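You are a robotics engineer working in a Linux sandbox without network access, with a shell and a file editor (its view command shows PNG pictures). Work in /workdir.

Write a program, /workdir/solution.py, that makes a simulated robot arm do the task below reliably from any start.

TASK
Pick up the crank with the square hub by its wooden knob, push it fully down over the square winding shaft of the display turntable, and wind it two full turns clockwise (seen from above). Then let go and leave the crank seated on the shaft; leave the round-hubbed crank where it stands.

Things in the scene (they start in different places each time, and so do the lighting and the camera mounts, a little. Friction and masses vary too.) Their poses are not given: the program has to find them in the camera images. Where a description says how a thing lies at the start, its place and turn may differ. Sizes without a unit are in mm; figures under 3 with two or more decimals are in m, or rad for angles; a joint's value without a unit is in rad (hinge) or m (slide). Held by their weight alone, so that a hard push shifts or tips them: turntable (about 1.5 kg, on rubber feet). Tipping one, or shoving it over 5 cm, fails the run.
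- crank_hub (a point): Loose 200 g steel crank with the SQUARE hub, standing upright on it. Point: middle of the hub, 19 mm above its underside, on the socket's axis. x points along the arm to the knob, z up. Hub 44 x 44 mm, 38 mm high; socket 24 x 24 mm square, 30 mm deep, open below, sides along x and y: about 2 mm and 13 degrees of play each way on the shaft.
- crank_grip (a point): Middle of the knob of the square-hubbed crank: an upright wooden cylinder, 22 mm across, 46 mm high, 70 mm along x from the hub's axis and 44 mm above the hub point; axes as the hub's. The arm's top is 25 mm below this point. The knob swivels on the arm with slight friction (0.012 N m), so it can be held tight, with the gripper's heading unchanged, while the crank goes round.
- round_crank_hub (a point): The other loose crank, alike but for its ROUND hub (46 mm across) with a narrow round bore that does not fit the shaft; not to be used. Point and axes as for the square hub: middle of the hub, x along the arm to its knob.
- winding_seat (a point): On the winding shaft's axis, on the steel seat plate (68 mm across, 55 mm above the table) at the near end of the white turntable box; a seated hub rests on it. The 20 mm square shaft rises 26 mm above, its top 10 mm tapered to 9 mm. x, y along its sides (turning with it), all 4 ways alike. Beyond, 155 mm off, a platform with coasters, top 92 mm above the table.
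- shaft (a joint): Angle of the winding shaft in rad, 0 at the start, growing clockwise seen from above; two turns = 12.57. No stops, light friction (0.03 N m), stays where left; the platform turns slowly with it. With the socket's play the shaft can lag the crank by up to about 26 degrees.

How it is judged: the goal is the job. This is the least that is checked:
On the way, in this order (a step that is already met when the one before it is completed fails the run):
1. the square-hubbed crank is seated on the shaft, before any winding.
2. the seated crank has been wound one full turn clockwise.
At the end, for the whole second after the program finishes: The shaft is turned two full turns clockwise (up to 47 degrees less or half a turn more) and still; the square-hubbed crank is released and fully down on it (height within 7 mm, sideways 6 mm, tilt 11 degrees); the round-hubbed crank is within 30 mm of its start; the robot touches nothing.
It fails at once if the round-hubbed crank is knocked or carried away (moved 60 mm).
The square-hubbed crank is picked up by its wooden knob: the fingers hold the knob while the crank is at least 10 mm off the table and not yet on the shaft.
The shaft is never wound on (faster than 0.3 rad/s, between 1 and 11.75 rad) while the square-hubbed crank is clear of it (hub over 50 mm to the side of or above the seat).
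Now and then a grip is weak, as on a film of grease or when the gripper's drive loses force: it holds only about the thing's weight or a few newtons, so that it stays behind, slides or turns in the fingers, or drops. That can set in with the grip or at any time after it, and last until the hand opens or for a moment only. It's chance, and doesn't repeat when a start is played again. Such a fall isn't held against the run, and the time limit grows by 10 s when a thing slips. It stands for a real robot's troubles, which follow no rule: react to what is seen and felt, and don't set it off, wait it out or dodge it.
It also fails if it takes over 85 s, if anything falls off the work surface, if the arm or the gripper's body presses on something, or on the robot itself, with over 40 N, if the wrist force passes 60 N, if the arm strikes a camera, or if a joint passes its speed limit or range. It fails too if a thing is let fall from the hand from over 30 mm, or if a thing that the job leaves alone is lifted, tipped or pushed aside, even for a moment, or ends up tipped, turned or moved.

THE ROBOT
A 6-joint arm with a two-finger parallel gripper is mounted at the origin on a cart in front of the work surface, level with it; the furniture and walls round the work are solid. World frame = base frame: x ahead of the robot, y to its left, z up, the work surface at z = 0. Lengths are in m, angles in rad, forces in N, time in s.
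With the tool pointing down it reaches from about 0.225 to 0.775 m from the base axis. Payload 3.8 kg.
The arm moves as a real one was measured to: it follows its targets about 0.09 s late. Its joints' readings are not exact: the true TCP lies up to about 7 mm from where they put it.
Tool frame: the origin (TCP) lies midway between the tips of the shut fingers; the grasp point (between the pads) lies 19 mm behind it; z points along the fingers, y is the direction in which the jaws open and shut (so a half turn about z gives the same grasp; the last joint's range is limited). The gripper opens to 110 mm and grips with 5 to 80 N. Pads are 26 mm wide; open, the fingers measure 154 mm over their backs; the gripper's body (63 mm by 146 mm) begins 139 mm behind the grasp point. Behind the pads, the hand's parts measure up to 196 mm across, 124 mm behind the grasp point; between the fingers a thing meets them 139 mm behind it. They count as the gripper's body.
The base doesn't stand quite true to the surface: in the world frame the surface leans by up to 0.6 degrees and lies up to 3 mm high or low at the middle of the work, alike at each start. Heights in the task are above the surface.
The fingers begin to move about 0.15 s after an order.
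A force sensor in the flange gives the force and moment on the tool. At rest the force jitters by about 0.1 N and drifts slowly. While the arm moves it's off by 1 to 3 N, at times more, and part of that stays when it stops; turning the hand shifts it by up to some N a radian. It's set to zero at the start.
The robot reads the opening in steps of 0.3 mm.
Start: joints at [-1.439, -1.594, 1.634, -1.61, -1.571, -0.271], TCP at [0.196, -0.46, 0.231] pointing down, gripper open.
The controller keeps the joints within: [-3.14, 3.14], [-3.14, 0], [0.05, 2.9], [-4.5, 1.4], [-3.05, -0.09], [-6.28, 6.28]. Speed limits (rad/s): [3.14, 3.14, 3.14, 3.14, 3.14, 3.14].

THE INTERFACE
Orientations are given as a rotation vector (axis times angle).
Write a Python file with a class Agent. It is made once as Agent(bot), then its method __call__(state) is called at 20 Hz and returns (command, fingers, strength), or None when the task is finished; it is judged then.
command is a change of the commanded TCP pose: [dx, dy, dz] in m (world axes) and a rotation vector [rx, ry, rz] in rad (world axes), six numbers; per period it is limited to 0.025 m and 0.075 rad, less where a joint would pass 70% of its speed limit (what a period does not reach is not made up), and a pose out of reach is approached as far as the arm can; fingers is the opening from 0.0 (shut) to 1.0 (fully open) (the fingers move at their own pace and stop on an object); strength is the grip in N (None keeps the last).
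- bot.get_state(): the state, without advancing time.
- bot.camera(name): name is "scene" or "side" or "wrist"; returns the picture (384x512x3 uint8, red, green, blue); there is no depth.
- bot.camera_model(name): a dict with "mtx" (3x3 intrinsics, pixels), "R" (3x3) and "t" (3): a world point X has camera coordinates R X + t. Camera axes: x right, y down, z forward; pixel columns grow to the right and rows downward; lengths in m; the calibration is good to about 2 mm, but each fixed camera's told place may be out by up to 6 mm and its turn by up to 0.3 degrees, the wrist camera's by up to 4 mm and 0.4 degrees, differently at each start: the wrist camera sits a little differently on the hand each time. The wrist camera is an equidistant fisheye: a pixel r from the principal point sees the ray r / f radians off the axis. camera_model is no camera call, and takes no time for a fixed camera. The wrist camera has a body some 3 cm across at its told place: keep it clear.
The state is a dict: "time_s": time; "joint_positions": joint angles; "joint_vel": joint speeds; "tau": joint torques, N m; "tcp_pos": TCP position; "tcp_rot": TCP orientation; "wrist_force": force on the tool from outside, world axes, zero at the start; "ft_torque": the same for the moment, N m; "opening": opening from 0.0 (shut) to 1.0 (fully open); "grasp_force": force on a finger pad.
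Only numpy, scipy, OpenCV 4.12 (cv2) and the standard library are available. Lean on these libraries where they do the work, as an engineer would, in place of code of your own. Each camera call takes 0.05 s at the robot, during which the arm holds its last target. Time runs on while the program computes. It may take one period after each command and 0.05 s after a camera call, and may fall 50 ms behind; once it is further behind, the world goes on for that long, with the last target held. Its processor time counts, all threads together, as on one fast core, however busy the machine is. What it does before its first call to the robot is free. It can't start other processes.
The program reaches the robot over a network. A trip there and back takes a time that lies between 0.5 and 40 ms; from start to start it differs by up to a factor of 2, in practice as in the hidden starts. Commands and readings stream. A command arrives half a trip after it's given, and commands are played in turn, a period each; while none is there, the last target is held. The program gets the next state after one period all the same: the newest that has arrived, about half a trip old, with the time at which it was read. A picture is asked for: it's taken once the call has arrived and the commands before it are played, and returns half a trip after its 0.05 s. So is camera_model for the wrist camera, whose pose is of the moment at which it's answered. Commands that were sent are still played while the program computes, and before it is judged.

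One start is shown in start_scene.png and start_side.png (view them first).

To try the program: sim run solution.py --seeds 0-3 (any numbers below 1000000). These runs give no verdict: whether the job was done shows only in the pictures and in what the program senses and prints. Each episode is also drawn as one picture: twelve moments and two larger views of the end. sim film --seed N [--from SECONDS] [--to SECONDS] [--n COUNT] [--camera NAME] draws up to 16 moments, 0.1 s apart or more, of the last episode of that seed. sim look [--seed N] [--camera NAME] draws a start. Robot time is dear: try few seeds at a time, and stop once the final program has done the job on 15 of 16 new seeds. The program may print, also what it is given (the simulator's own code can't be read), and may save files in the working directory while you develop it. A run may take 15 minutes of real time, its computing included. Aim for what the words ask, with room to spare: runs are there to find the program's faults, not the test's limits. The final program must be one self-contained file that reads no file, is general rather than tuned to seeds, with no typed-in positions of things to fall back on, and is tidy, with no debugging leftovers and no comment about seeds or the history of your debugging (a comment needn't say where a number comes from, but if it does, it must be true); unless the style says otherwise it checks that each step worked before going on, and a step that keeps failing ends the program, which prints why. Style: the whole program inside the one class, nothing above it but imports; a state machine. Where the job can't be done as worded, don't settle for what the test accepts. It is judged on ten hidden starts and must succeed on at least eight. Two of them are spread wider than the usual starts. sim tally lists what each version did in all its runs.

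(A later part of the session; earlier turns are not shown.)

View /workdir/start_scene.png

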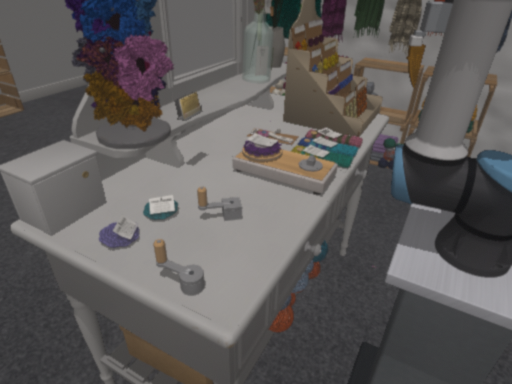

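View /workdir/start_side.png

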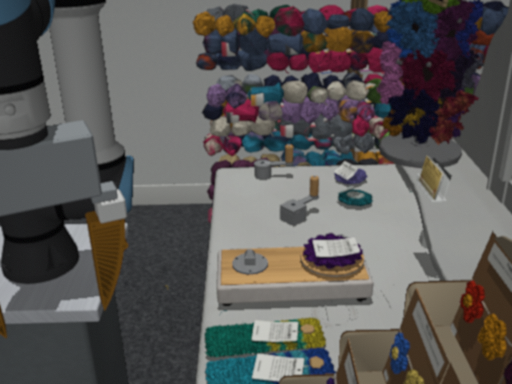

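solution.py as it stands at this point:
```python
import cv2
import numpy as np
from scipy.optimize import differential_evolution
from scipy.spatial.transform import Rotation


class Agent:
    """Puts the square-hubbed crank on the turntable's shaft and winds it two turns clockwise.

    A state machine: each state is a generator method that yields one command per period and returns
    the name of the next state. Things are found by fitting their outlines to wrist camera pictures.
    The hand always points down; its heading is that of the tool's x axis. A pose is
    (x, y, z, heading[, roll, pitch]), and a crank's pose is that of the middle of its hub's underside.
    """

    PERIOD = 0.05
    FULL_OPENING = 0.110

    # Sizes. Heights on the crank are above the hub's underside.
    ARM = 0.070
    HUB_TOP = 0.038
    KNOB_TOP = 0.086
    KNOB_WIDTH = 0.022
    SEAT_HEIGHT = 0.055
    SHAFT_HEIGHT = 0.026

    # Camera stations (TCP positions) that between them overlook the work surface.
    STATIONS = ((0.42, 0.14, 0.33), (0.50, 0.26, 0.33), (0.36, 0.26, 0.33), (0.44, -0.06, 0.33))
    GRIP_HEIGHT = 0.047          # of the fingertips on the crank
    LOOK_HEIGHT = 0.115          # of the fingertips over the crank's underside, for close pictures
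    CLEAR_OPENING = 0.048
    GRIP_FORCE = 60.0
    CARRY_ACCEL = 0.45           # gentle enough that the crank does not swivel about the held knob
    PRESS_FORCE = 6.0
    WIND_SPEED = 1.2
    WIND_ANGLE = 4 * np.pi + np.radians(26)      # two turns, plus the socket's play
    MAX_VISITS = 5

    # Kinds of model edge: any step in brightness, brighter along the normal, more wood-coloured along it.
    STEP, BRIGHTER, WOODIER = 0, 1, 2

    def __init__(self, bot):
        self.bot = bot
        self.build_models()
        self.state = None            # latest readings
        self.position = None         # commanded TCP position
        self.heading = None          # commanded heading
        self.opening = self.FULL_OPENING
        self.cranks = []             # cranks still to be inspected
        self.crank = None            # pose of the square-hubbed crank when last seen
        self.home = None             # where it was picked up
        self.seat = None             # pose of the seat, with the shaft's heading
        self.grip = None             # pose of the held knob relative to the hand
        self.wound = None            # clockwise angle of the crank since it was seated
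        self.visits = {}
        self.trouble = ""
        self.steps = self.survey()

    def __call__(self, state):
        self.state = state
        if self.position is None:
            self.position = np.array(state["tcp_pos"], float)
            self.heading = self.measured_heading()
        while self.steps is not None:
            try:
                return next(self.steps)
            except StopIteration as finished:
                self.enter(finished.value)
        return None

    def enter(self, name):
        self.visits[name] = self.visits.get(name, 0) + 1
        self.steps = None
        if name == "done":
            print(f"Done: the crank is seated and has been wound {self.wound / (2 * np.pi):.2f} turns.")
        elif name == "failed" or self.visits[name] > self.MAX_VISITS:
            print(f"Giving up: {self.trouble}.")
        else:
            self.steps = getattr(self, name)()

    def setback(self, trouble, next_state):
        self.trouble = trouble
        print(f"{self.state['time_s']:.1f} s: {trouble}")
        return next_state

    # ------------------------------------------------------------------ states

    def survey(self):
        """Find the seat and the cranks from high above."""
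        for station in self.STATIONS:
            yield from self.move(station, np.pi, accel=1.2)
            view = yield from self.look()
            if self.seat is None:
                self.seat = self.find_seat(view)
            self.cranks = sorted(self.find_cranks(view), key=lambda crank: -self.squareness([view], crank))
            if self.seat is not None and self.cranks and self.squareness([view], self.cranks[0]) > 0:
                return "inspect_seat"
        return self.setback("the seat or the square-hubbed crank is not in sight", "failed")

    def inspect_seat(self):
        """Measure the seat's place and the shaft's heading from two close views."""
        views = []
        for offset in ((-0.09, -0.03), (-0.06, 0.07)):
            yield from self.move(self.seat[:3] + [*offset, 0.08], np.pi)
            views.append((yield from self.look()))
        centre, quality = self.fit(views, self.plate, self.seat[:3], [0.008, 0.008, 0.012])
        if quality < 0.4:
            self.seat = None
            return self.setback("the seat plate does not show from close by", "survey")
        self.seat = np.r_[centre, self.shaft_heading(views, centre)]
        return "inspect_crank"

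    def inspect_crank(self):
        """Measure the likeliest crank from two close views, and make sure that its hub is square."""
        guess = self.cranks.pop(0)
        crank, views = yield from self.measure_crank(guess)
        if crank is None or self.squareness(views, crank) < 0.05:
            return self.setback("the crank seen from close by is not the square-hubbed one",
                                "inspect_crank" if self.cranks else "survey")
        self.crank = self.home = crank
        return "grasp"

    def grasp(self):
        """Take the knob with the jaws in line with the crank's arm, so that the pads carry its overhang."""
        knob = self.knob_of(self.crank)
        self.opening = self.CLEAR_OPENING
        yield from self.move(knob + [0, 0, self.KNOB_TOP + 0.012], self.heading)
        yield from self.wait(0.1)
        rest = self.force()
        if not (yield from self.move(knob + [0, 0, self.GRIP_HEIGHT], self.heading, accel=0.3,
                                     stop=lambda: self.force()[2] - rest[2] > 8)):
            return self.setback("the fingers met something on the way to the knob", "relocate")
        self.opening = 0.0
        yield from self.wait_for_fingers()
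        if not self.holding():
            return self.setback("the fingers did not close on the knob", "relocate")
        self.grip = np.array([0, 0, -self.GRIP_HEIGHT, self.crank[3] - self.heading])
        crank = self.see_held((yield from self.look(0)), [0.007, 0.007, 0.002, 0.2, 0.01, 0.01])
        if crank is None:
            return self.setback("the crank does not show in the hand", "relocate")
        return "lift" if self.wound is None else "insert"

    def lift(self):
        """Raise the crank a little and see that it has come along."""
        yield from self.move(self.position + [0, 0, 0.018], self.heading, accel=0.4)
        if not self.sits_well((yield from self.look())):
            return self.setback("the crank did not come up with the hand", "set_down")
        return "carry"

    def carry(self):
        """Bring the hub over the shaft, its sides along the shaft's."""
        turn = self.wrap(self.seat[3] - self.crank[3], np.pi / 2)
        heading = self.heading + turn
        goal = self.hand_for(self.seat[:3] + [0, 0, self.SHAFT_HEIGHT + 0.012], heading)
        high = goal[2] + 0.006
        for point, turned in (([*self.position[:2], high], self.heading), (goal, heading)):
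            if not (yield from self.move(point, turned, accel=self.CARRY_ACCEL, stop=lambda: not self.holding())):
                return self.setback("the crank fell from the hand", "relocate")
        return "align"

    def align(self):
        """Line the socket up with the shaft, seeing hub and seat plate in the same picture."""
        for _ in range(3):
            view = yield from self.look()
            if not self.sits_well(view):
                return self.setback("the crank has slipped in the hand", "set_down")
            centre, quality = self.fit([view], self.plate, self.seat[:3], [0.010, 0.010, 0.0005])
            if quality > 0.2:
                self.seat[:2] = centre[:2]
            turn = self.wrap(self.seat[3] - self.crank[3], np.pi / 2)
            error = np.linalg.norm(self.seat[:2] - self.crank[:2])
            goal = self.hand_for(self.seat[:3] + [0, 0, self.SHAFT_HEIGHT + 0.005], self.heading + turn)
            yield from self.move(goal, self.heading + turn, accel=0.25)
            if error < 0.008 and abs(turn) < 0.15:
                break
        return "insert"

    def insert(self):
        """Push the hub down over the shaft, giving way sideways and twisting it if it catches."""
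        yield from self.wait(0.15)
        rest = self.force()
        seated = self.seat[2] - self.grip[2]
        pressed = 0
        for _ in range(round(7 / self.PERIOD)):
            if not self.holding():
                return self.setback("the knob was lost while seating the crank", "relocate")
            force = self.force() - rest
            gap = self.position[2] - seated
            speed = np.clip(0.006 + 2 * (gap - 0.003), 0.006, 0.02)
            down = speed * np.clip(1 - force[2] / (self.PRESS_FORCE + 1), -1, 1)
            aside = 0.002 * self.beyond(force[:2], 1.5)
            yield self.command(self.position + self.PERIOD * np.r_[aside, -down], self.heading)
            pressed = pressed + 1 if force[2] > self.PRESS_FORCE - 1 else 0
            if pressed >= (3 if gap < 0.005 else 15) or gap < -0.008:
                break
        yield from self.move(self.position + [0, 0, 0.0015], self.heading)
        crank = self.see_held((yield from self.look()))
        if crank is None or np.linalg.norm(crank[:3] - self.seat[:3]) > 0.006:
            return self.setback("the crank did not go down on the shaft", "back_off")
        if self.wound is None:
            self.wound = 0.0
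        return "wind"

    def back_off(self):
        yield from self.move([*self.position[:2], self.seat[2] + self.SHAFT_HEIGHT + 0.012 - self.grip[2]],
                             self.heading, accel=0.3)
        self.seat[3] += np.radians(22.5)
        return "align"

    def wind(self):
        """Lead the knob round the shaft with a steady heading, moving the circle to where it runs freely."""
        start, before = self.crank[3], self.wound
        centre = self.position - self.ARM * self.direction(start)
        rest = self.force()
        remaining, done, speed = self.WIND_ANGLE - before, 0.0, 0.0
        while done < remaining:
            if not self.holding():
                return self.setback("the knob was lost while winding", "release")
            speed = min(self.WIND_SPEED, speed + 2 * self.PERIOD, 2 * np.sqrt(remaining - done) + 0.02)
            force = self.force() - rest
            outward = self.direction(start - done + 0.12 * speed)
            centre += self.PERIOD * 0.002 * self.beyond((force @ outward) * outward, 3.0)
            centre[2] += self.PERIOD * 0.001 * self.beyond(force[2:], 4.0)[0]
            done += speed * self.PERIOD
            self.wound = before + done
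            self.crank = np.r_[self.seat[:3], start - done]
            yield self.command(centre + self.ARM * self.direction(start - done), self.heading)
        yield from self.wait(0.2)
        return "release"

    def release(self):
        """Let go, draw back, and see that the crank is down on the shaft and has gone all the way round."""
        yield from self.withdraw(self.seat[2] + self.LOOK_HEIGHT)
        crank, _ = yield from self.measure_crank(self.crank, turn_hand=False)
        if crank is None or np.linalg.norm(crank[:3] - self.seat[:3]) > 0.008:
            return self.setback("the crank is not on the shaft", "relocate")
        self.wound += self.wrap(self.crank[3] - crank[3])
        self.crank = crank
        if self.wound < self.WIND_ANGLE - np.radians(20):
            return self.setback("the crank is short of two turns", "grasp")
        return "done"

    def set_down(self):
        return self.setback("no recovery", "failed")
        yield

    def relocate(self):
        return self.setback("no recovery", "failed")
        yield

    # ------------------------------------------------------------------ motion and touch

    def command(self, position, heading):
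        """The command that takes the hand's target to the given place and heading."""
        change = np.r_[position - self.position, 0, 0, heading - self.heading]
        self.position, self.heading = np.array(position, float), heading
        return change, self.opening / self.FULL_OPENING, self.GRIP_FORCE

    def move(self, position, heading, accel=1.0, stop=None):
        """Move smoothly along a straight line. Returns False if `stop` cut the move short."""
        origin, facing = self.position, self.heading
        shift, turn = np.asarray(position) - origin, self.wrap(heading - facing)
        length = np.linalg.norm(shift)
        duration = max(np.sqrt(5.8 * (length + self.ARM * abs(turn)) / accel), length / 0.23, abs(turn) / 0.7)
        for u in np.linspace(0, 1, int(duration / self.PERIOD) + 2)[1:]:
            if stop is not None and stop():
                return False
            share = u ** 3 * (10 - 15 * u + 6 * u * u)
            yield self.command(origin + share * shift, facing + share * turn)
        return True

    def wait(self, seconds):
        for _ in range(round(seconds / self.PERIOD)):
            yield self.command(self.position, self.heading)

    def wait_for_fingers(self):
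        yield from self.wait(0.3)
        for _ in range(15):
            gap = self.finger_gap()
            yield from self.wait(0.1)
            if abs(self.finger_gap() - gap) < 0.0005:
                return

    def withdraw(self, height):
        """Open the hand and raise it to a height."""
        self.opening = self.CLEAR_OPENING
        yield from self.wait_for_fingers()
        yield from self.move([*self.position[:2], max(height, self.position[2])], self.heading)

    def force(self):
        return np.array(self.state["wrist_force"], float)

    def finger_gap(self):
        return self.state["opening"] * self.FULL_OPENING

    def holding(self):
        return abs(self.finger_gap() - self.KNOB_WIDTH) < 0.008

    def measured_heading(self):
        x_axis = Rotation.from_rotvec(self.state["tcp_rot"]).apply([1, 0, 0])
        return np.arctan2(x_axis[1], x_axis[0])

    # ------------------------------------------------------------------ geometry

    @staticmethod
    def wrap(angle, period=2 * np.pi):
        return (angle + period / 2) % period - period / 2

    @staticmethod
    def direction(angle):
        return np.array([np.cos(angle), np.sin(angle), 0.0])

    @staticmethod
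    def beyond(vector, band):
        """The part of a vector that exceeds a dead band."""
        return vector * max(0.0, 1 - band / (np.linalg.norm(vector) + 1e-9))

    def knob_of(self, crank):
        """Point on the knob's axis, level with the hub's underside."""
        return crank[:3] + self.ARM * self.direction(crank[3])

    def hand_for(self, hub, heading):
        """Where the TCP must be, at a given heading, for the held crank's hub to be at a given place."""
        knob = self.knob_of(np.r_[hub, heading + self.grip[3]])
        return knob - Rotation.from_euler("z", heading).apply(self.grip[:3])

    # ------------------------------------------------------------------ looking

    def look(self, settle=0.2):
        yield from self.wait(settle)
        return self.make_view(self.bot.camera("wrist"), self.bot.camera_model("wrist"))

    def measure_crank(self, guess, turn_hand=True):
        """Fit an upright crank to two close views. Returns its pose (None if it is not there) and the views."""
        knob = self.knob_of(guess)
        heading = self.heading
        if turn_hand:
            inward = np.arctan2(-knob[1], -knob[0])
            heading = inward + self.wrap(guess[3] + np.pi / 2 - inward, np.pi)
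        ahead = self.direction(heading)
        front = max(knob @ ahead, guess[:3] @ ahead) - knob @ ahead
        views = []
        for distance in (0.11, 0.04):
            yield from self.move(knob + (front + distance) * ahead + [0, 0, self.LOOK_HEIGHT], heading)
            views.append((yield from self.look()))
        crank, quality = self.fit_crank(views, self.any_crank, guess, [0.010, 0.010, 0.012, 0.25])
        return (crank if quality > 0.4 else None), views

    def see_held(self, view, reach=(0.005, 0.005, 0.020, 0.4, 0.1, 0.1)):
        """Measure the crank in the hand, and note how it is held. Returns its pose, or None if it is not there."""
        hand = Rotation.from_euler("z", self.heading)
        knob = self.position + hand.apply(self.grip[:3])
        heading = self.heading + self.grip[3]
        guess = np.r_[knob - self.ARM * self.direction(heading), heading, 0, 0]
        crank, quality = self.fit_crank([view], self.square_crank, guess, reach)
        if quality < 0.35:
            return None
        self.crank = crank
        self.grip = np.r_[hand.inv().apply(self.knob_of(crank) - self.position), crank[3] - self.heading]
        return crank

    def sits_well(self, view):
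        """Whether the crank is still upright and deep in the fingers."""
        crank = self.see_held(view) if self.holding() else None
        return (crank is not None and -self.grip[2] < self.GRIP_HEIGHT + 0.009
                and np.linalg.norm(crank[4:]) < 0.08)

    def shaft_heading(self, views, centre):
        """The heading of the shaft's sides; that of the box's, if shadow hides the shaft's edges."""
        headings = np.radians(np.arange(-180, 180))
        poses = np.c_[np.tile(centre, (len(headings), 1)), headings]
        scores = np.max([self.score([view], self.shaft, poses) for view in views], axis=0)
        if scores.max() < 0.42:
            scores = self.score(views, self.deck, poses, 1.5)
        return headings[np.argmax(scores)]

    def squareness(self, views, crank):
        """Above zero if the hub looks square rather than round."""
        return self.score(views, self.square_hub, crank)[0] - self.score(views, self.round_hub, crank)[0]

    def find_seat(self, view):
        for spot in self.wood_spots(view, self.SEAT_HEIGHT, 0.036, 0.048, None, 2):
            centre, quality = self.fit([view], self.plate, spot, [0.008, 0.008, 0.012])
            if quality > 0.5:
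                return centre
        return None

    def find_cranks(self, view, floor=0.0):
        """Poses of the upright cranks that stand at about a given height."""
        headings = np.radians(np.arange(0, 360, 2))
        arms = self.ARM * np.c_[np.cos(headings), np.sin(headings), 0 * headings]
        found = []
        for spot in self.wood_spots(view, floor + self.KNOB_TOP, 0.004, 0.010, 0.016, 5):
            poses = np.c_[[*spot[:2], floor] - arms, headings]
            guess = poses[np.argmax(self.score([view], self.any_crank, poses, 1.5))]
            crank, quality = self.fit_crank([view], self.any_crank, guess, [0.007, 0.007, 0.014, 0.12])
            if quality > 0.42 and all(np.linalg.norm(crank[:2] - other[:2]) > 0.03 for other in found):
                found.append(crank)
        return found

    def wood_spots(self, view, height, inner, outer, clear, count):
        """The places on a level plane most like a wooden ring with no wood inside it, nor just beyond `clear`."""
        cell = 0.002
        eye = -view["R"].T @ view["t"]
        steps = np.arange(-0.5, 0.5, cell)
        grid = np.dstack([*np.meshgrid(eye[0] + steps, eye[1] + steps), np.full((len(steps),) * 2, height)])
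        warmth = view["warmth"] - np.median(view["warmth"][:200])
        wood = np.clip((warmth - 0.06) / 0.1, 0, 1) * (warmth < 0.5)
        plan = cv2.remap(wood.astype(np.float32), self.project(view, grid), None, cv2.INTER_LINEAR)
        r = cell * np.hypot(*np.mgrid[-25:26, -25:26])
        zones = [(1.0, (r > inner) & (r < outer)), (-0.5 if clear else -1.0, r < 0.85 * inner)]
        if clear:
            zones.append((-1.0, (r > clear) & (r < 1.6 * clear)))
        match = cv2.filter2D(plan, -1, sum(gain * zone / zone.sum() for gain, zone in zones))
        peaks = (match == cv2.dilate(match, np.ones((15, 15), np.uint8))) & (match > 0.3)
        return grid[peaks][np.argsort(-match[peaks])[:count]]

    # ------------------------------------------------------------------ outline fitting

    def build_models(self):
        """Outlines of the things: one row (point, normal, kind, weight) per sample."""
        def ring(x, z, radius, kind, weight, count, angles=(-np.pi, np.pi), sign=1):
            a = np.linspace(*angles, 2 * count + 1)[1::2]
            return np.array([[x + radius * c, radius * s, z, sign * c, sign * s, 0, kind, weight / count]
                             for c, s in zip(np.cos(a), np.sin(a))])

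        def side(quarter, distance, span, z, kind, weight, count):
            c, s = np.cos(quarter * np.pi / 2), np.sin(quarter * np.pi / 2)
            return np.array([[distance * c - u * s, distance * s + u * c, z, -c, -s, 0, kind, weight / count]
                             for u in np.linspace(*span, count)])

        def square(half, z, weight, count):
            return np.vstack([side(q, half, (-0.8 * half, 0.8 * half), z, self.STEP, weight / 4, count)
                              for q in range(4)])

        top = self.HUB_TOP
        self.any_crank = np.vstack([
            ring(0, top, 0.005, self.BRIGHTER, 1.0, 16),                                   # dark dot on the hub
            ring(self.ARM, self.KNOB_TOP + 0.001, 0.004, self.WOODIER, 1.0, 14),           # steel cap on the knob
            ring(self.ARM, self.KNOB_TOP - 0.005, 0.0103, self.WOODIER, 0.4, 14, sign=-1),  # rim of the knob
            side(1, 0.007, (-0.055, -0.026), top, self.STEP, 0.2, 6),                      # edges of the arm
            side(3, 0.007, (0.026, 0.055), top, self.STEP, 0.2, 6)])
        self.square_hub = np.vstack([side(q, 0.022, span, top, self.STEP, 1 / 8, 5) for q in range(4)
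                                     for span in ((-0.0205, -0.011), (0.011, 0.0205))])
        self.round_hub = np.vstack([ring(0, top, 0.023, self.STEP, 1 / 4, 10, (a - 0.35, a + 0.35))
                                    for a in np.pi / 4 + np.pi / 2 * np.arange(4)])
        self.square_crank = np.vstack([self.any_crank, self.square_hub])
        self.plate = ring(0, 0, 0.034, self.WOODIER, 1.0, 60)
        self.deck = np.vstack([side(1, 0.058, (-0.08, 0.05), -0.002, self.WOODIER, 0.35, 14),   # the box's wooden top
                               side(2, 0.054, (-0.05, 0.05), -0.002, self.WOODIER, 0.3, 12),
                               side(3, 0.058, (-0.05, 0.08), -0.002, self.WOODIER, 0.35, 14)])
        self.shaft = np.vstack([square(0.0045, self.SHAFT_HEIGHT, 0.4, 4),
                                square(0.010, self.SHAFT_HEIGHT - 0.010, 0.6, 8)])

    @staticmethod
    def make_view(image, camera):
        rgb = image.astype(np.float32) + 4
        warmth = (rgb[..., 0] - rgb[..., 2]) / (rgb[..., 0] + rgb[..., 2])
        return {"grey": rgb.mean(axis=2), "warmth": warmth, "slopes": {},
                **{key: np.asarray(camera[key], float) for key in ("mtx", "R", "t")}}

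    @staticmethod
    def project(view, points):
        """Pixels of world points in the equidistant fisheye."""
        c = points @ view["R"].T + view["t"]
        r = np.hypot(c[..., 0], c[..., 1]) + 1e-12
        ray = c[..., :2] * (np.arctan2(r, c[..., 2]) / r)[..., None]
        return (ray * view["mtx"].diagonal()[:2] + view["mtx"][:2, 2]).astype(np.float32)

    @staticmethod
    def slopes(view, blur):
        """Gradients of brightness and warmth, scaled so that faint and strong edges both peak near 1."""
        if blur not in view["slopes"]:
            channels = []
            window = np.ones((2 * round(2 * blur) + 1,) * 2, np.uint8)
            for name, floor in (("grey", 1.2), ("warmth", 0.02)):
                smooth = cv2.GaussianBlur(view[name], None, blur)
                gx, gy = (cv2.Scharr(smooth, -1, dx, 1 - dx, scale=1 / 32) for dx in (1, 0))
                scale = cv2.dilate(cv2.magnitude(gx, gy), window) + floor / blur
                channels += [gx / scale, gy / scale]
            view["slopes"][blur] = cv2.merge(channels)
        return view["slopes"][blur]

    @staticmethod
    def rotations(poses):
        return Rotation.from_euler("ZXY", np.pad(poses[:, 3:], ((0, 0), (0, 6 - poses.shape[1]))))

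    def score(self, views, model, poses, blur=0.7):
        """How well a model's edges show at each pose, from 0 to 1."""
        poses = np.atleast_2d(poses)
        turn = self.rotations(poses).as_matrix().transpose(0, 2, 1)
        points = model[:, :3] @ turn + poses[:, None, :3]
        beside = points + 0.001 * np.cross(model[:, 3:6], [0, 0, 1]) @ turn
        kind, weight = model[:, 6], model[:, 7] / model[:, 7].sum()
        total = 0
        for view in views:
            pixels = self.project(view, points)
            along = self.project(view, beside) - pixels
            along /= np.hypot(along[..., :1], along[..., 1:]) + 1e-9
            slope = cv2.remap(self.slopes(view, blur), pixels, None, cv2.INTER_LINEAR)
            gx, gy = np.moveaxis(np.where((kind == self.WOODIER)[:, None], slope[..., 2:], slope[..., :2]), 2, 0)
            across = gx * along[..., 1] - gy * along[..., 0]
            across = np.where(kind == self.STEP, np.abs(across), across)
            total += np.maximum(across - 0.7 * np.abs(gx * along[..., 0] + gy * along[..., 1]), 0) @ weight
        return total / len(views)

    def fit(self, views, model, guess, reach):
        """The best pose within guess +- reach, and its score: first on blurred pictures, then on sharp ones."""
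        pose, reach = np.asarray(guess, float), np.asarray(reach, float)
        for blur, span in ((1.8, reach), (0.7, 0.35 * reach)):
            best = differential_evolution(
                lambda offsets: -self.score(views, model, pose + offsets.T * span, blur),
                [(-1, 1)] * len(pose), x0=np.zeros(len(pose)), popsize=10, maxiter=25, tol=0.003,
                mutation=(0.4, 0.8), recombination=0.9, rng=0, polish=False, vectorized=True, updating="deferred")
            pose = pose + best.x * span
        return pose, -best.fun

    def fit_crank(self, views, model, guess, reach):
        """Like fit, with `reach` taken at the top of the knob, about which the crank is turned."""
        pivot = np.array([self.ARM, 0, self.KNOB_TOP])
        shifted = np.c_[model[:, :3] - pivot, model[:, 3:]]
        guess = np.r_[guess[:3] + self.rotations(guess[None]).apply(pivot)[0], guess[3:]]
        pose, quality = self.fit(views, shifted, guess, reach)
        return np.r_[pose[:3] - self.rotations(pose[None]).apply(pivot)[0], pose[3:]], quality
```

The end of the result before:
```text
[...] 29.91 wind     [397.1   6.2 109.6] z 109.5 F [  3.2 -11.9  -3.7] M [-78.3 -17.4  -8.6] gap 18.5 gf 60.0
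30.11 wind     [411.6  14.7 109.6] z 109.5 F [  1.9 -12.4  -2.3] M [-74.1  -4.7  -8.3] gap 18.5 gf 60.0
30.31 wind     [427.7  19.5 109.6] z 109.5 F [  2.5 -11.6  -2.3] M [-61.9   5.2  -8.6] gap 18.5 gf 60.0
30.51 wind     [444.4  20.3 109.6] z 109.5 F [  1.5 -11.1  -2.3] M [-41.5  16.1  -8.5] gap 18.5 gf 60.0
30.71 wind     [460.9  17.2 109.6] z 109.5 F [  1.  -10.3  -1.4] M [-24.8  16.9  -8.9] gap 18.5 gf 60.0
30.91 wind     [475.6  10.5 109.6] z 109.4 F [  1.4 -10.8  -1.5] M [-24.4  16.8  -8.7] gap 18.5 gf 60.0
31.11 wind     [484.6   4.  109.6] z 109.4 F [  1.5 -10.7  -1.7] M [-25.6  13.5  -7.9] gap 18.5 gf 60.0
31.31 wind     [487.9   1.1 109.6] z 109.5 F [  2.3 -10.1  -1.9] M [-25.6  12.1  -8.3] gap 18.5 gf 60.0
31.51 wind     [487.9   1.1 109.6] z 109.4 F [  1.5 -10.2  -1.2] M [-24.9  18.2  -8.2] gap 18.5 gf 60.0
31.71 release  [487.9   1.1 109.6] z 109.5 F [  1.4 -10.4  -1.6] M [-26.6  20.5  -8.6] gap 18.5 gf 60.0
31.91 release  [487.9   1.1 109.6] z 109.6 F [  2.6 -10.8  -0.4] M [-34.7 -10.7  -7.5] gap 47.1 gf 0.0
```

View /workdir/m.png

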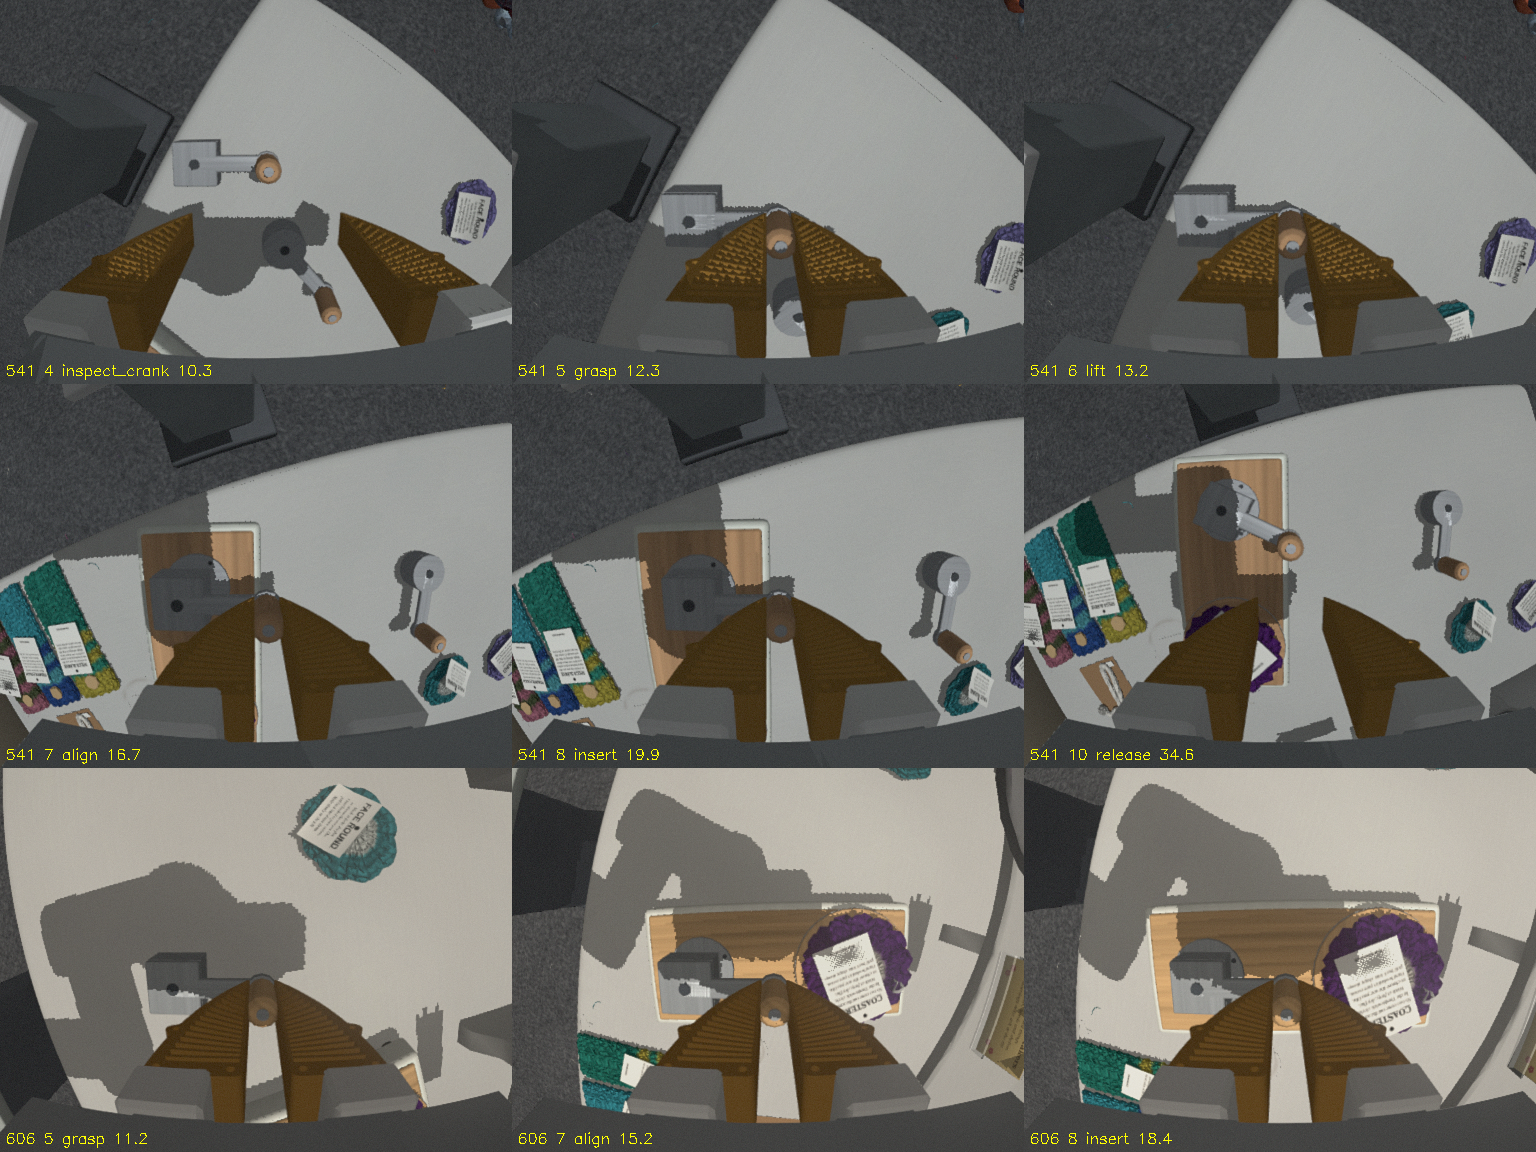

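```bash
cd /workdir; python3 - <<'E'
s=open('solution.py').read()
a=s.index('    def set_down(self):'); b=s.index('    # ------------------------------------------------------------------ motion')
s=s[:a]+'''    def set_down(self):
        """Lower a badly held crank until it stands again."""
        yield from self.wait(0.15)
        rest = self.force()
        lowest = self.home[2] + self.GRIP_HEIGHT
        while self.holding() and self.force()[2] - rest[2] < 5 and self.position[2] > lowest:
            yield self.command(self.position - [0, 0, 0.03 * self.PERIOD], self.heading)
        return "relocate"

    def relocate(self):
        """Let go and look for the crank again."""
        yield from self.withdraw(0.16)
        self.opening = self.FULL_OPENING
        for station in self.STATIONS:
            yield from self.move(station, np.pi, accel=1.2)
            view = yield from self.look()
            self.cranks = [crank for floor in (0.0, self.SEAT_HEIGHT) for crank in self.find_cranks(view, floor)
                           if self.squareness([view], crank) > 0]
            if self.cranks:
                return "inspect_crank"
        return self.setback("the square-hubbed crank is not to be seen standing upright", "failed")

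'''+s[b:]
open('solution.py','w').write(s)
E
cat solution.py devtail.py > dev.py; sim run dev.py --seeds 2-9 > log1.txt; grep -E "^seed|peaks|s: |Done|Giving|done|failed" log1.txt
```

```text
seed 2: ran (35.05 s, 0.87 s of it while the program computed)
  peaks (forces smoothed over 0.04 s; joint_speed as a share of its limit): {'wrist_N': 4.84, 'joint_speed': 0.4}
    33.6 -> done 062930_695 gap 47.9 gf 0  
    Done: the crank is seated and has been wound 2.07 turns.
seed 3: ran (36.46 s, 0.97 s of it while the program computed)
  peaks (forces smoothed over 0.04 s; joint_speed as a share of its limit): {'wrist_N': 7.29, 'joint_speed': 0.39}
    35.1 -> done 062929_421 gap 47.9 gf 0  
    Done: the crank is seated and has been wound 2.07 turns.
seed 4: ran (35.35 s, 0.88 s of it while the program computed)
  peaks (forces smoothed over 0.04 s; joint_speed as a share of its limit): {'wrist_N': 5.34, 'joint_speed': 0.42}
    33.9 -> done 062929_303 gap 47.9 gf 0  
    Done: the crank is seated and has been wound 2.07 turns.
seed 5: ran (35.01 s, 0.82 s of it while the program computed)
  peaks (forces smoothed over 0.04 s; joint_speed as a share of its limit): {'wrist_N': 7.83, 'joint_speed': 0.39}
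    33.6 -> done 062929_79 gap 47.9 gf 0  
    Done: the crank is seated and has been wound 2.07 turns.
seed 6: ran (34.41 s, 0.78 s of it while the program computed)
  peaks (forces smoothed over 0.04 s; joint_speed as a share of its limit): {'wrist_N': 5.05, 'joint_speed': 0.39}
    33.0 -> done 063109_690 gap 47.9 gf 0  
    Done: the crank is seated and has been wound 2.07 turns.
seed 7: ran (34.63 s, 0.9 s of it while the program computed)
  peaks (forces smoothed over 0.04 s; joint_speed as a share of its limit): {'wrist_N': 4.12, 'joint_speed': 0.54}
    33.2 -> done 063109_56 gap 47.9 gf 0  
    Done: the crank is seated and has been wound 2.07 turns.
seed 8: ran (33.73 s, 0.55 s of it while the program computed)
  peaks (forces smoothed over 0.04 s; joint_speed as a share of its limit): {'wrist_N': 6.22, 'joint_speed': 0.39}
    32.3 -> done 063112_190 gap 47.9 gf 0  
    Done: the crank is seated and has been wound 2.07 turns.
seed 9: ran (35.43 s, 0.91 s of it while the program computed)
  peaks (forces smoothed over 0.04 s; joint_speed as a share of its limit): {'wrist_N': 4.56, 'joint_speed': 0.39}
    34.0 -> done 063122_922 gap 47.9 gf 0  
    Done: the crank is seated and has been wound 2.07 turns.
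seed 2 drawn, picture: /workdir/pics/film_16_2.png
seed 3 drawn, picture: /workdir/pics/film_16_3.png
seed 4 drawn, picture: /workdir/pics/film_16_4.png
seed 5 drawn, picture: /workdir/pics/film_16_5.png
seed 6 drawn, picture: /workdir/pics/film_16_6.png
seed 7 drawn, picture: /workdir/pics/film_16_7.png
seed 8 drawn, picture: /workdir/pics/film_16_8.png
seed 9 drawn, picture: /workdir/pics/film_16_9.png
```

```bash
cd /workdir; grep -vE "^seed . drawn|peaks|v0|Done" log1.txt | cut -c1-150; cat > weak.py <<'E'
import glob,pickle,numpy as np,sys
for f in sorted(glob.glob('data/run_%s*'%(sys.argv[1] if len(sys.argv)>1 else ''))):
    L,V=pickle.load(open(f,'rb'))
    H=[l for l in L if l[0] in('lift','carry','align','insert','wind')]
    g=np.array([[l[1]['opening']*110,l[1]['grasp_force'],l[1]['time_s']] for l in H])
    if len(g): print(f,g[:,:2].min(0).round(1),g[:,:2].max(0).round(1), g[g[:,1]<50][[0,-1],2] if (g[:,1]<50).any() else '')
E
python3 weak.py
```

```text
seed 2: ran (35.05 s, 0.87 s of it while the program computed)
  printed:
    3.0 -> inspect_seat 062930_695 gap 109.9 gf 0  
         v2 plate [ 0.4957 -0.0546  0.0583] q 0.69
    6.2 -> inspect_crank  gap 109.9 gf 0 seat [ 0.4957 -0.0546  0.0583 -0.2618] 
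         v4 crank [0.4691 0.3514 0.007  2.1424] q 0.66 sq 0.42
    9.0 -> grasp  gap 109.9 gf 0  
         v5 crank [ 0.4701  0.3507  0.0065  2.1358 -0.0067  0.0067] q 0.56 sq 0.33
    11.1 -> lift  gap 18.5 gf 60  grip [-0.0009  0.0011 -0.0475 -1.5704]
         v6 crank [ 0.4692  0.3506  0.0242  2.1495  0.0152 -0.0008] q 0.55 sq 0.34
    11.9 -> carry  gap 18.5 gf 60  grip [ 0.0009  0.0007 -0.0477 -1.5566]
    15.6 -> align  gap 18.5 gf 60  
         v7 crank [ 0.4963 -0.0533  0.0946  2.8532 -0.0299  0.0026] q 0.58 sq 0.25
         v7 plate [ 0.4991 -0.0565  0.0586] q 0.34
    16.4 -> insert  gap 18.5 gf 60 seat [ 0.4991 -0.0565  0.0583 -0.2618] grip [-0.0024  0.001  -0.0494 -1.5832]
         v8 crank [ 0.4985 -0.0564  0.0627  2.8854 -0.0216  0.0027] q 0.57 sq 0.25
    18.8 -> wind  gap 18.5 gf 60  grip [-0.0017  0.001  -0.0492 -1.5776]
    30.5 -> release  gap 18.5 gf 60  
         v10 crank [  0.4984  -0.0562   0.0622 -10.1184] q 0.63 sq 0.30
    33.6 -> done 062930_695 gap 47.9 gf 0  
seed 3: ran (36.46 s, 0.97 s of it while the program computed)
  printed:
    3.0 -> inspect_seat 062929_421 gap 109.9 gf 0  
         v2 plate [ 0.4796 -0.0439  0.06  ] q 0.68
    6.1 -> inspect_crank  gap 109.9 gf 0 seat [ 0.4796 -0.0439  0.06   -3.1067] 
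         v4 crank [0.57   0.3564 0.0066 3.634 ] q 0.66 sq 0.47
    10.3 -> grasp  gap 109.9 gf 0  
         v5 crank [ 0.57    0.3569  0.007   3.6309 -0.0039  0.002 ] q 0.54 sq 0.39
    12.5 -> lift  gap 18.5 gf 60  grip [-0.0007  0.0002 -0.0466 -1.5839]
         v6 crank [0.5724 0.3562 0.0201 3.6557 0.0109 0.0208] q 0.56 sq 0.40
    13.4 -> carry  gap 18.5 gf 60  grip [ 0.0029  0.002  -0.0515 -1.5591]
    17.0 -> align  gap 18.5 gf 60  
         v7 crank [ 0.4771 -0.0418  0.1028  3.1531 -0.0008 -0.0055] q 0.56 sq 0.22
         v7 plate [ 0.4793 -0.045   0.0603] q 0.37
    17.9 -> insert  gap 18.5 gf 60 seat [ 0.4793 -0.045   0.06   -3.1067] grip [-0.0009 -0.0005 -0.0468 -1.5825]
         v8 crank [ 0.4794 -0.0449  0.063   3.1729 -0.0129  0.0038] q 0.53 sq 0.17
    20.2 -> wind  gap 18.5 gf 60  grip [-0.0011  0.0004 -0.0483 -1.5862]
    31.9 -> release  gap 18.5 gf 60  
         v10 crank [ 0.4789 -0.0445  0.0636 -9.8428] q 0.63 sq 0.28
    35.1 -> done 062929_421 gap 47.9 gf 0  
seed 4: ran (35.35 s, 0.88 s of it while the program computed)
  printed:
    3.0 -> inspect_seat 062929_303 gap 109.9 gf 0  
         v2 plate [ 0.4522 -0.0766  0.0553] q 0.68
    6.2 -> inspect_crank  gap 109.9 gf 0 seat [ 0.4522 -0.0766  0.0553 -0.2618] 
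         v4 crank [0.5626 0.2803 0.0021 1.1482] q 0.70 sq 0.38
    9.2 -> grasp  gap 109.9 gf 0  
         v5 crank [ 0.5619  0.2797  0.0011  1.1465 -0.0047  0.0063] q 0.56 sq 0.35
    11.2 -> lift  gap 18.5 gf 60  grip [ 0.0002  0.0008 -0.0481 -1.5671]
         v6 crank [ 0.562   0.2798  0.0186  1.1484 -0.0047  0.0028] q 0.56 sq 0.36
    12.2 -> carry  gap 18.5 gf 60  grip [ 0.0004  0.0007 -0.0485 -1.5652]
    15.6 -> align  gap 18.5 gf 60  
         v7 crank [ 0.4525 -0.0769  0.0935  1.3021 -0.0167  0.0059] q 0.57 sq 0.35
         v7 plate [ 0.4521 -0.0765  0.0551] q 0.41
    16.4 -> insert  gap 18.5 gf 60 seat [ 0.4521 -0.0765  0.0553 -0.2618] grip [-0.0005  0.0009 -0.0483 -1.5721]
         v8 crank [ 0.4524 -0.0768  0.0565  1.2941 -0.044   0.0117] q 0.56 sq 0.37
    19.1 -> wind  gap 18.5 gf 60  grip [-0.0021  0.0014 -0.0497 -1.5869]
    30.7 -> release  gap 18.5 gf 60  
         v10 crank [  0.4522  -0.0758   0.0591 -11.7021] q 0.70 sq 0.21
    33.9 -> done 062929_303 gap 47.9 gf 0  
seed 5: ran (35.01 s, 0.82 s of it while the program computed)
  printed:
    3.0 -> inspect_seat 062929_79 gap 109.9 gf 0  
         v2 plate [ 0.4311 -0.0016  0.0565] q 0.66
    6.1 -> inspect_crank  gap 109.9 gf 0 seat [ 0.4311 -0.0016  0.0565 -1.693 ] 
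         v4 crank [0.5241 0.3085 0.0051 2.0299] q 0.69 sq 0.36
    8.6 -> grasp  gap 109.9 gf 0  
         v5 crank [ 0.5245  0.3084  0.0059  2.0175 -0.0018 -0.0057] q 0.51 sq 0.37
    10.8 -> lift  gap 18.5 gf 60  grip [-0.0012  0.0003 -0.0462 -1.5902]
         v6 crank [ 0.5249  0.3081  0.0217  2.0131 -0.0207 -0.0055] q 0.52 sq 0.37
    11.6 -> carry  gap 18.5 gf 60  grip [-0.0018  0.0007 -0.0485 -1.5945]
    15.0 -> align  gap 18.5 gf 60  
         v7 crank [ 0.4319 -0.0001  0.0976  1.4409 -0.014  -0.0204] q 0.58 sq 0.40
         v7 plate [ 0.4309 -0.0011  0.0562] q 0.37
    15.8 -> insert  gap 18.5 gf 60 seat [ 0.4309 -0.0011  0.0565 -1.693 ] grip [-0.003  -0.0008 -0.0454 -1.6022]
         v8 crank [ 0.4297 -0.0031  0.059   1.4523 -0.0373  0.0159] q 0.55 sq 0.29
    18.8 -> wind  gap 18.5 gf 60  grip [-0.0019  0.0025 -0.0497 -1.5985]
    30.4 -> release  gap 18.5 gf 60  
         v10 crank [  0.4308  -0.0009   0.0606 -11.5467] q 0.67 sq 0.30
    33.6 -> done 062929_79 gap 47.9 gf 0  
seed 6: ran (34.41 s, 0.78 s of it while the program computed)
  printed:
    3.0 -> inspect_seat 063109_690 gap 109.9 gf 0  
         v2 plate [ 0.5185 -0.0331  0.0618] q 0.68
    6.2 -> inspect_crank  gap 109.9 gf 0 seat [ 0.5185 -0.0331  0.0618 -1.6406] 
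         v4 crank [0.5001 0.3286 0.0083 4.4998] q 0.70 sq 0.34
    8.6 -> grasp  gap 109.9 gf 0  
         v5 crank [ 0.5001  0.3278  0.009   4.504  -0.0015  0.0052] q 0.61 sq 0.45
    10.7 -> lift  gap 18.3 gf 60  grip [-0.0004  0.0008 -0.0463  1.5732]
         v6 crank [0.5004 0.3286 0.0243 4.512  0.0261 0.018 ] q 0.62 sq 0.53
    11.5 -> carry  gap 18.3 gf 60  grip [-0.0011 -0.0001 -0.049   1.5811]
    14.9 -> align  gap 18.3 gf 60  
         v7 crank [ 0.5189 -0.0338  0.1009  4.6556  0.0334  0.0077] q 0.58 sq 0.33
         v7 plate [ 0.518  -0.033   0.0616] q 0.34
    15.7 -> insert  gap 18.3 gf 60 seat [ 0.518  -0.033   0.0618 -1.6406] grip [-0.0025  0.0005 -0.0479  1.5942]
         v8 crank [ 0.5175 -0.0323  0.0615  4.635   0.0437  0.0203] q 0.56 sq 0.39
    18.2 -> wind  gap 18.3 gf 60  grip [-0.0015 -0.0005 -0.0512  1.5866]
    29.9 -> release  gap 18.3 gf 60  
         v10 crank [ 0.5179 -0.0328  0.0646 -8.3936] q 0.70 sq 0.30
    33.0 -> done 063109_690 gap 47.9 gf 0  
seed 7: ran (34.63 s, 0.9 s of it while the program computed)
  printed:
    3.0 -> inspect_seat 063109_56 gap 109.9 gf 0  
         v2 plate [ 0.5266 -0.0334  0.0597] q 0.70
    6.1 -> inspect_crank  gap 109.9 gf 0 seat [ 0.5266 -0.0334  0.0597 -1.7279] 
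         v4 crank [0.425  0.1014 0.006  0.3762] q 0.67 sq 0.43
    9.1 -> grasp  gap 109.9 gf 0  
         v5 crank [ 0.4254  0.1009  0.0057  0.3742 -0.0073  0.0087] q 0.52 sq 0.28
    11.2 -> lift  gap 18.5 gf 60  grip [-0.0007 -0.0001 -0.0473 -1.5746]
         v6 crank [ 0.4256  0.1008  0.0231  0.371  -0.0122  0.0023] q 0.53 sq 0.28
    12.0 -> carry  gap 18.5 gf 60  grip [-0.0012 -0.0002 -0.0478 -1.5779]
    15.0 -> align  gap 18.5 gf 60  
         v7 crank [ 0.5267 -0.0324  0.0977 -0.151   0.0043  0.0044] q 0.54 sq 0.35
         v7 plate [ 0.5282 -0.0332  0.0602] q 0.36
    15.7 -> insert  gap 18.5 gf 60 seat [ 0.5282 -0.0332  0.0597 -1.7279] grip [ 0.0002 -0.0002 -0.0479 -1.5717]
         v8 crank [ 0.5274 -0.0339  0.0611 -0.162  -0.0175  0.0115] q 0.53 sq 0.27
    18.3 -> wind  gap 18.5 gf 60  grip [-0.0009  0.0005 -0.049  -1.5766]
    30.0 -> release  gap 18.5 gf 60  
         v10 crank [  0.5278  -0.0327   0.0619 -13.1792] q 0.65 sq 0.34
    33.2 -> done 063109_56 gap 47.9 gf 0  
seed 8: ran (33.73 s, 0.55 s of it while the program computed)
  printed:
    3.0 -> inspect_seat 063112_190 gap 109.9 gf 0  
         v2 plate [ 0.4824 -0.049   0.0592] q 0.67
    5.9 -> inspect_crank  gap 109.9 gf 0 seat [ 0.4824 -0.049   0.0592 -2.9845] 
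         v4 crank [0.5596 0.2961 0.0062 5.0189] q 0.70 sq 0.24
    8.3 -> grasp  gap 109.9 gf 0  
         v5 crank [ 0.5594  0.2971  0.006   5.0268  0.0097 -0.0022] q 0.59 sq 0.33
    10.3 -> lift  gap 18.5 gf 60  grip [-0.0006 -0.001  -0.0472  1.5726]
         v6 crank [ 0.5604  0.2961  0.0251  5.0417  0.0167 -0.0197] q 0.58 sq 0.31
    11.1 -> carry  gap 18.5 gf 60  grip [-0.0023  0.0002 -0.046   1.5875]
    14.5 -> align  gap 18.5 gf 60  
         v7 crank [ 0.4825 -0.0487  0.0961  4.8753  0.0301 -0.017 ] q 0.54 sq 0.18
         v7 plate [ 0.4824 -0.0488  0.0593] q 0.35
    15.2 -> insert  gap 18.5 gf 60 seat [ 0.4824 -0.0488  0.0592 -2.9845] grip [-0.0028 -0.0002 -0.0471  1.5933]
         v8 crank [ 0.4829 -0.0485  0.063   4.8824  0.0482 -0.0138] q 0.57 sq 0.23
    17.6 -> wind  gap 18.5 gf 60  grip [-0.0044 -0.0005 -0.047   1.6063]
    29.3 -> release  gap 18.5 gf 60  
         v10 crank [ 0.4825 -0.0486  0.0612 -8.1493] q 0.69 sq 0.32
    32.3 -> done 063112_190 gap 47.9 gf 0  
seed 9: ran (35.43 s, 0.91 s of it while the program computed)
  printed:
    3.0 -> inspect_seat 063122_922 gap 109.9 gf 0  
         v2 plate [0.4474 0.0087 0.0596] q 0.68
    6.1 -> inspect_crank  gap 109.9 gf 0 seat [ 0.4474  0.0087  0.0596 -2.9845] 
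         v4 crank [0.4056 0.4106 0.0059 5.7706] q 0.69 sq 0.52
    8.9 -> grasp  gap 109.9 gf 0  
         v5 crank [0.4071 0.4097 0.0065 5.7789 0.0047 0.0024] q 0.57 sq 0.46
    11.0 -> lift  gap 18.5 gf 60  grip [-0.0006  0.0017 -0.0465  1.5708]
         v6 crank [0.4056 0.4104 0.0202 5.7778 0.0313 0.0184] q 0.56 sq 0.45
    11.8 -> carry  gap 18.5 gf 60  grip [-0.0004  0.0001 -0.0508  1.5697]
    15.3 -> align  gap 18.5 gf 60  
         v7 crank [0.4469 0.0086 0.0968 6.4337 0.0295 0.0236] q 0.58 sq 0.47
         v7 plate [0.4484 0.0118 0.0592] q 0.36
    16.1 -> insert  gap 18.5 gf 60 seat [ 0.4484  0.0118  0.0596 -2.9845] grip [ 0.0001 -0.0004 -0.0515  1.5632]
         v8 crank [0.449  0.0127 0.0601 6.4484 0.0343 0.016 ] q 0.56 sq 0.38
    19.3 -> wind  gap 18.5 gf 60  grip [-0.0011  0.0002 -0.0502  1.5713]
    31.0 -> release  gap 18.5 gf 60  
         v10 crank [ 0.4477  0.012   0.0614 -6.5648] q 0.64 sq 0.23
    34.0 -> done 063122_922 gap 47.9 gf 0  
8 run
data/run_062709_541.pkl [18.5 60. ] [18.5 60. ] 
data/run_062709_606.pkl [18.5 60. ] [18.5 60. ] 
data/run_062929_303.pkl [18.5 60. ] [18.5 60. ] 
data/run_062929_421.pkl [18.5 60. ] [18.5 60. ] 
data/run_062929_79.pkl [18.5 60. ] [18.5 60. ] 
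data/run_062930_695.pkl [18.3 60. ] [18.5 60. ] 
data/run_063109_56.pkl [18.5 60. ] [18.5 60. ] 
data/run_063109_690.pkl [18.3 60. ] [18.3 60. ] 
data/run_063112_190.pkl [18.5 60. ] [18.5 60. ] 
data/run_063122_922.pkl [18.5 60. ] [18.5 60. ]
```

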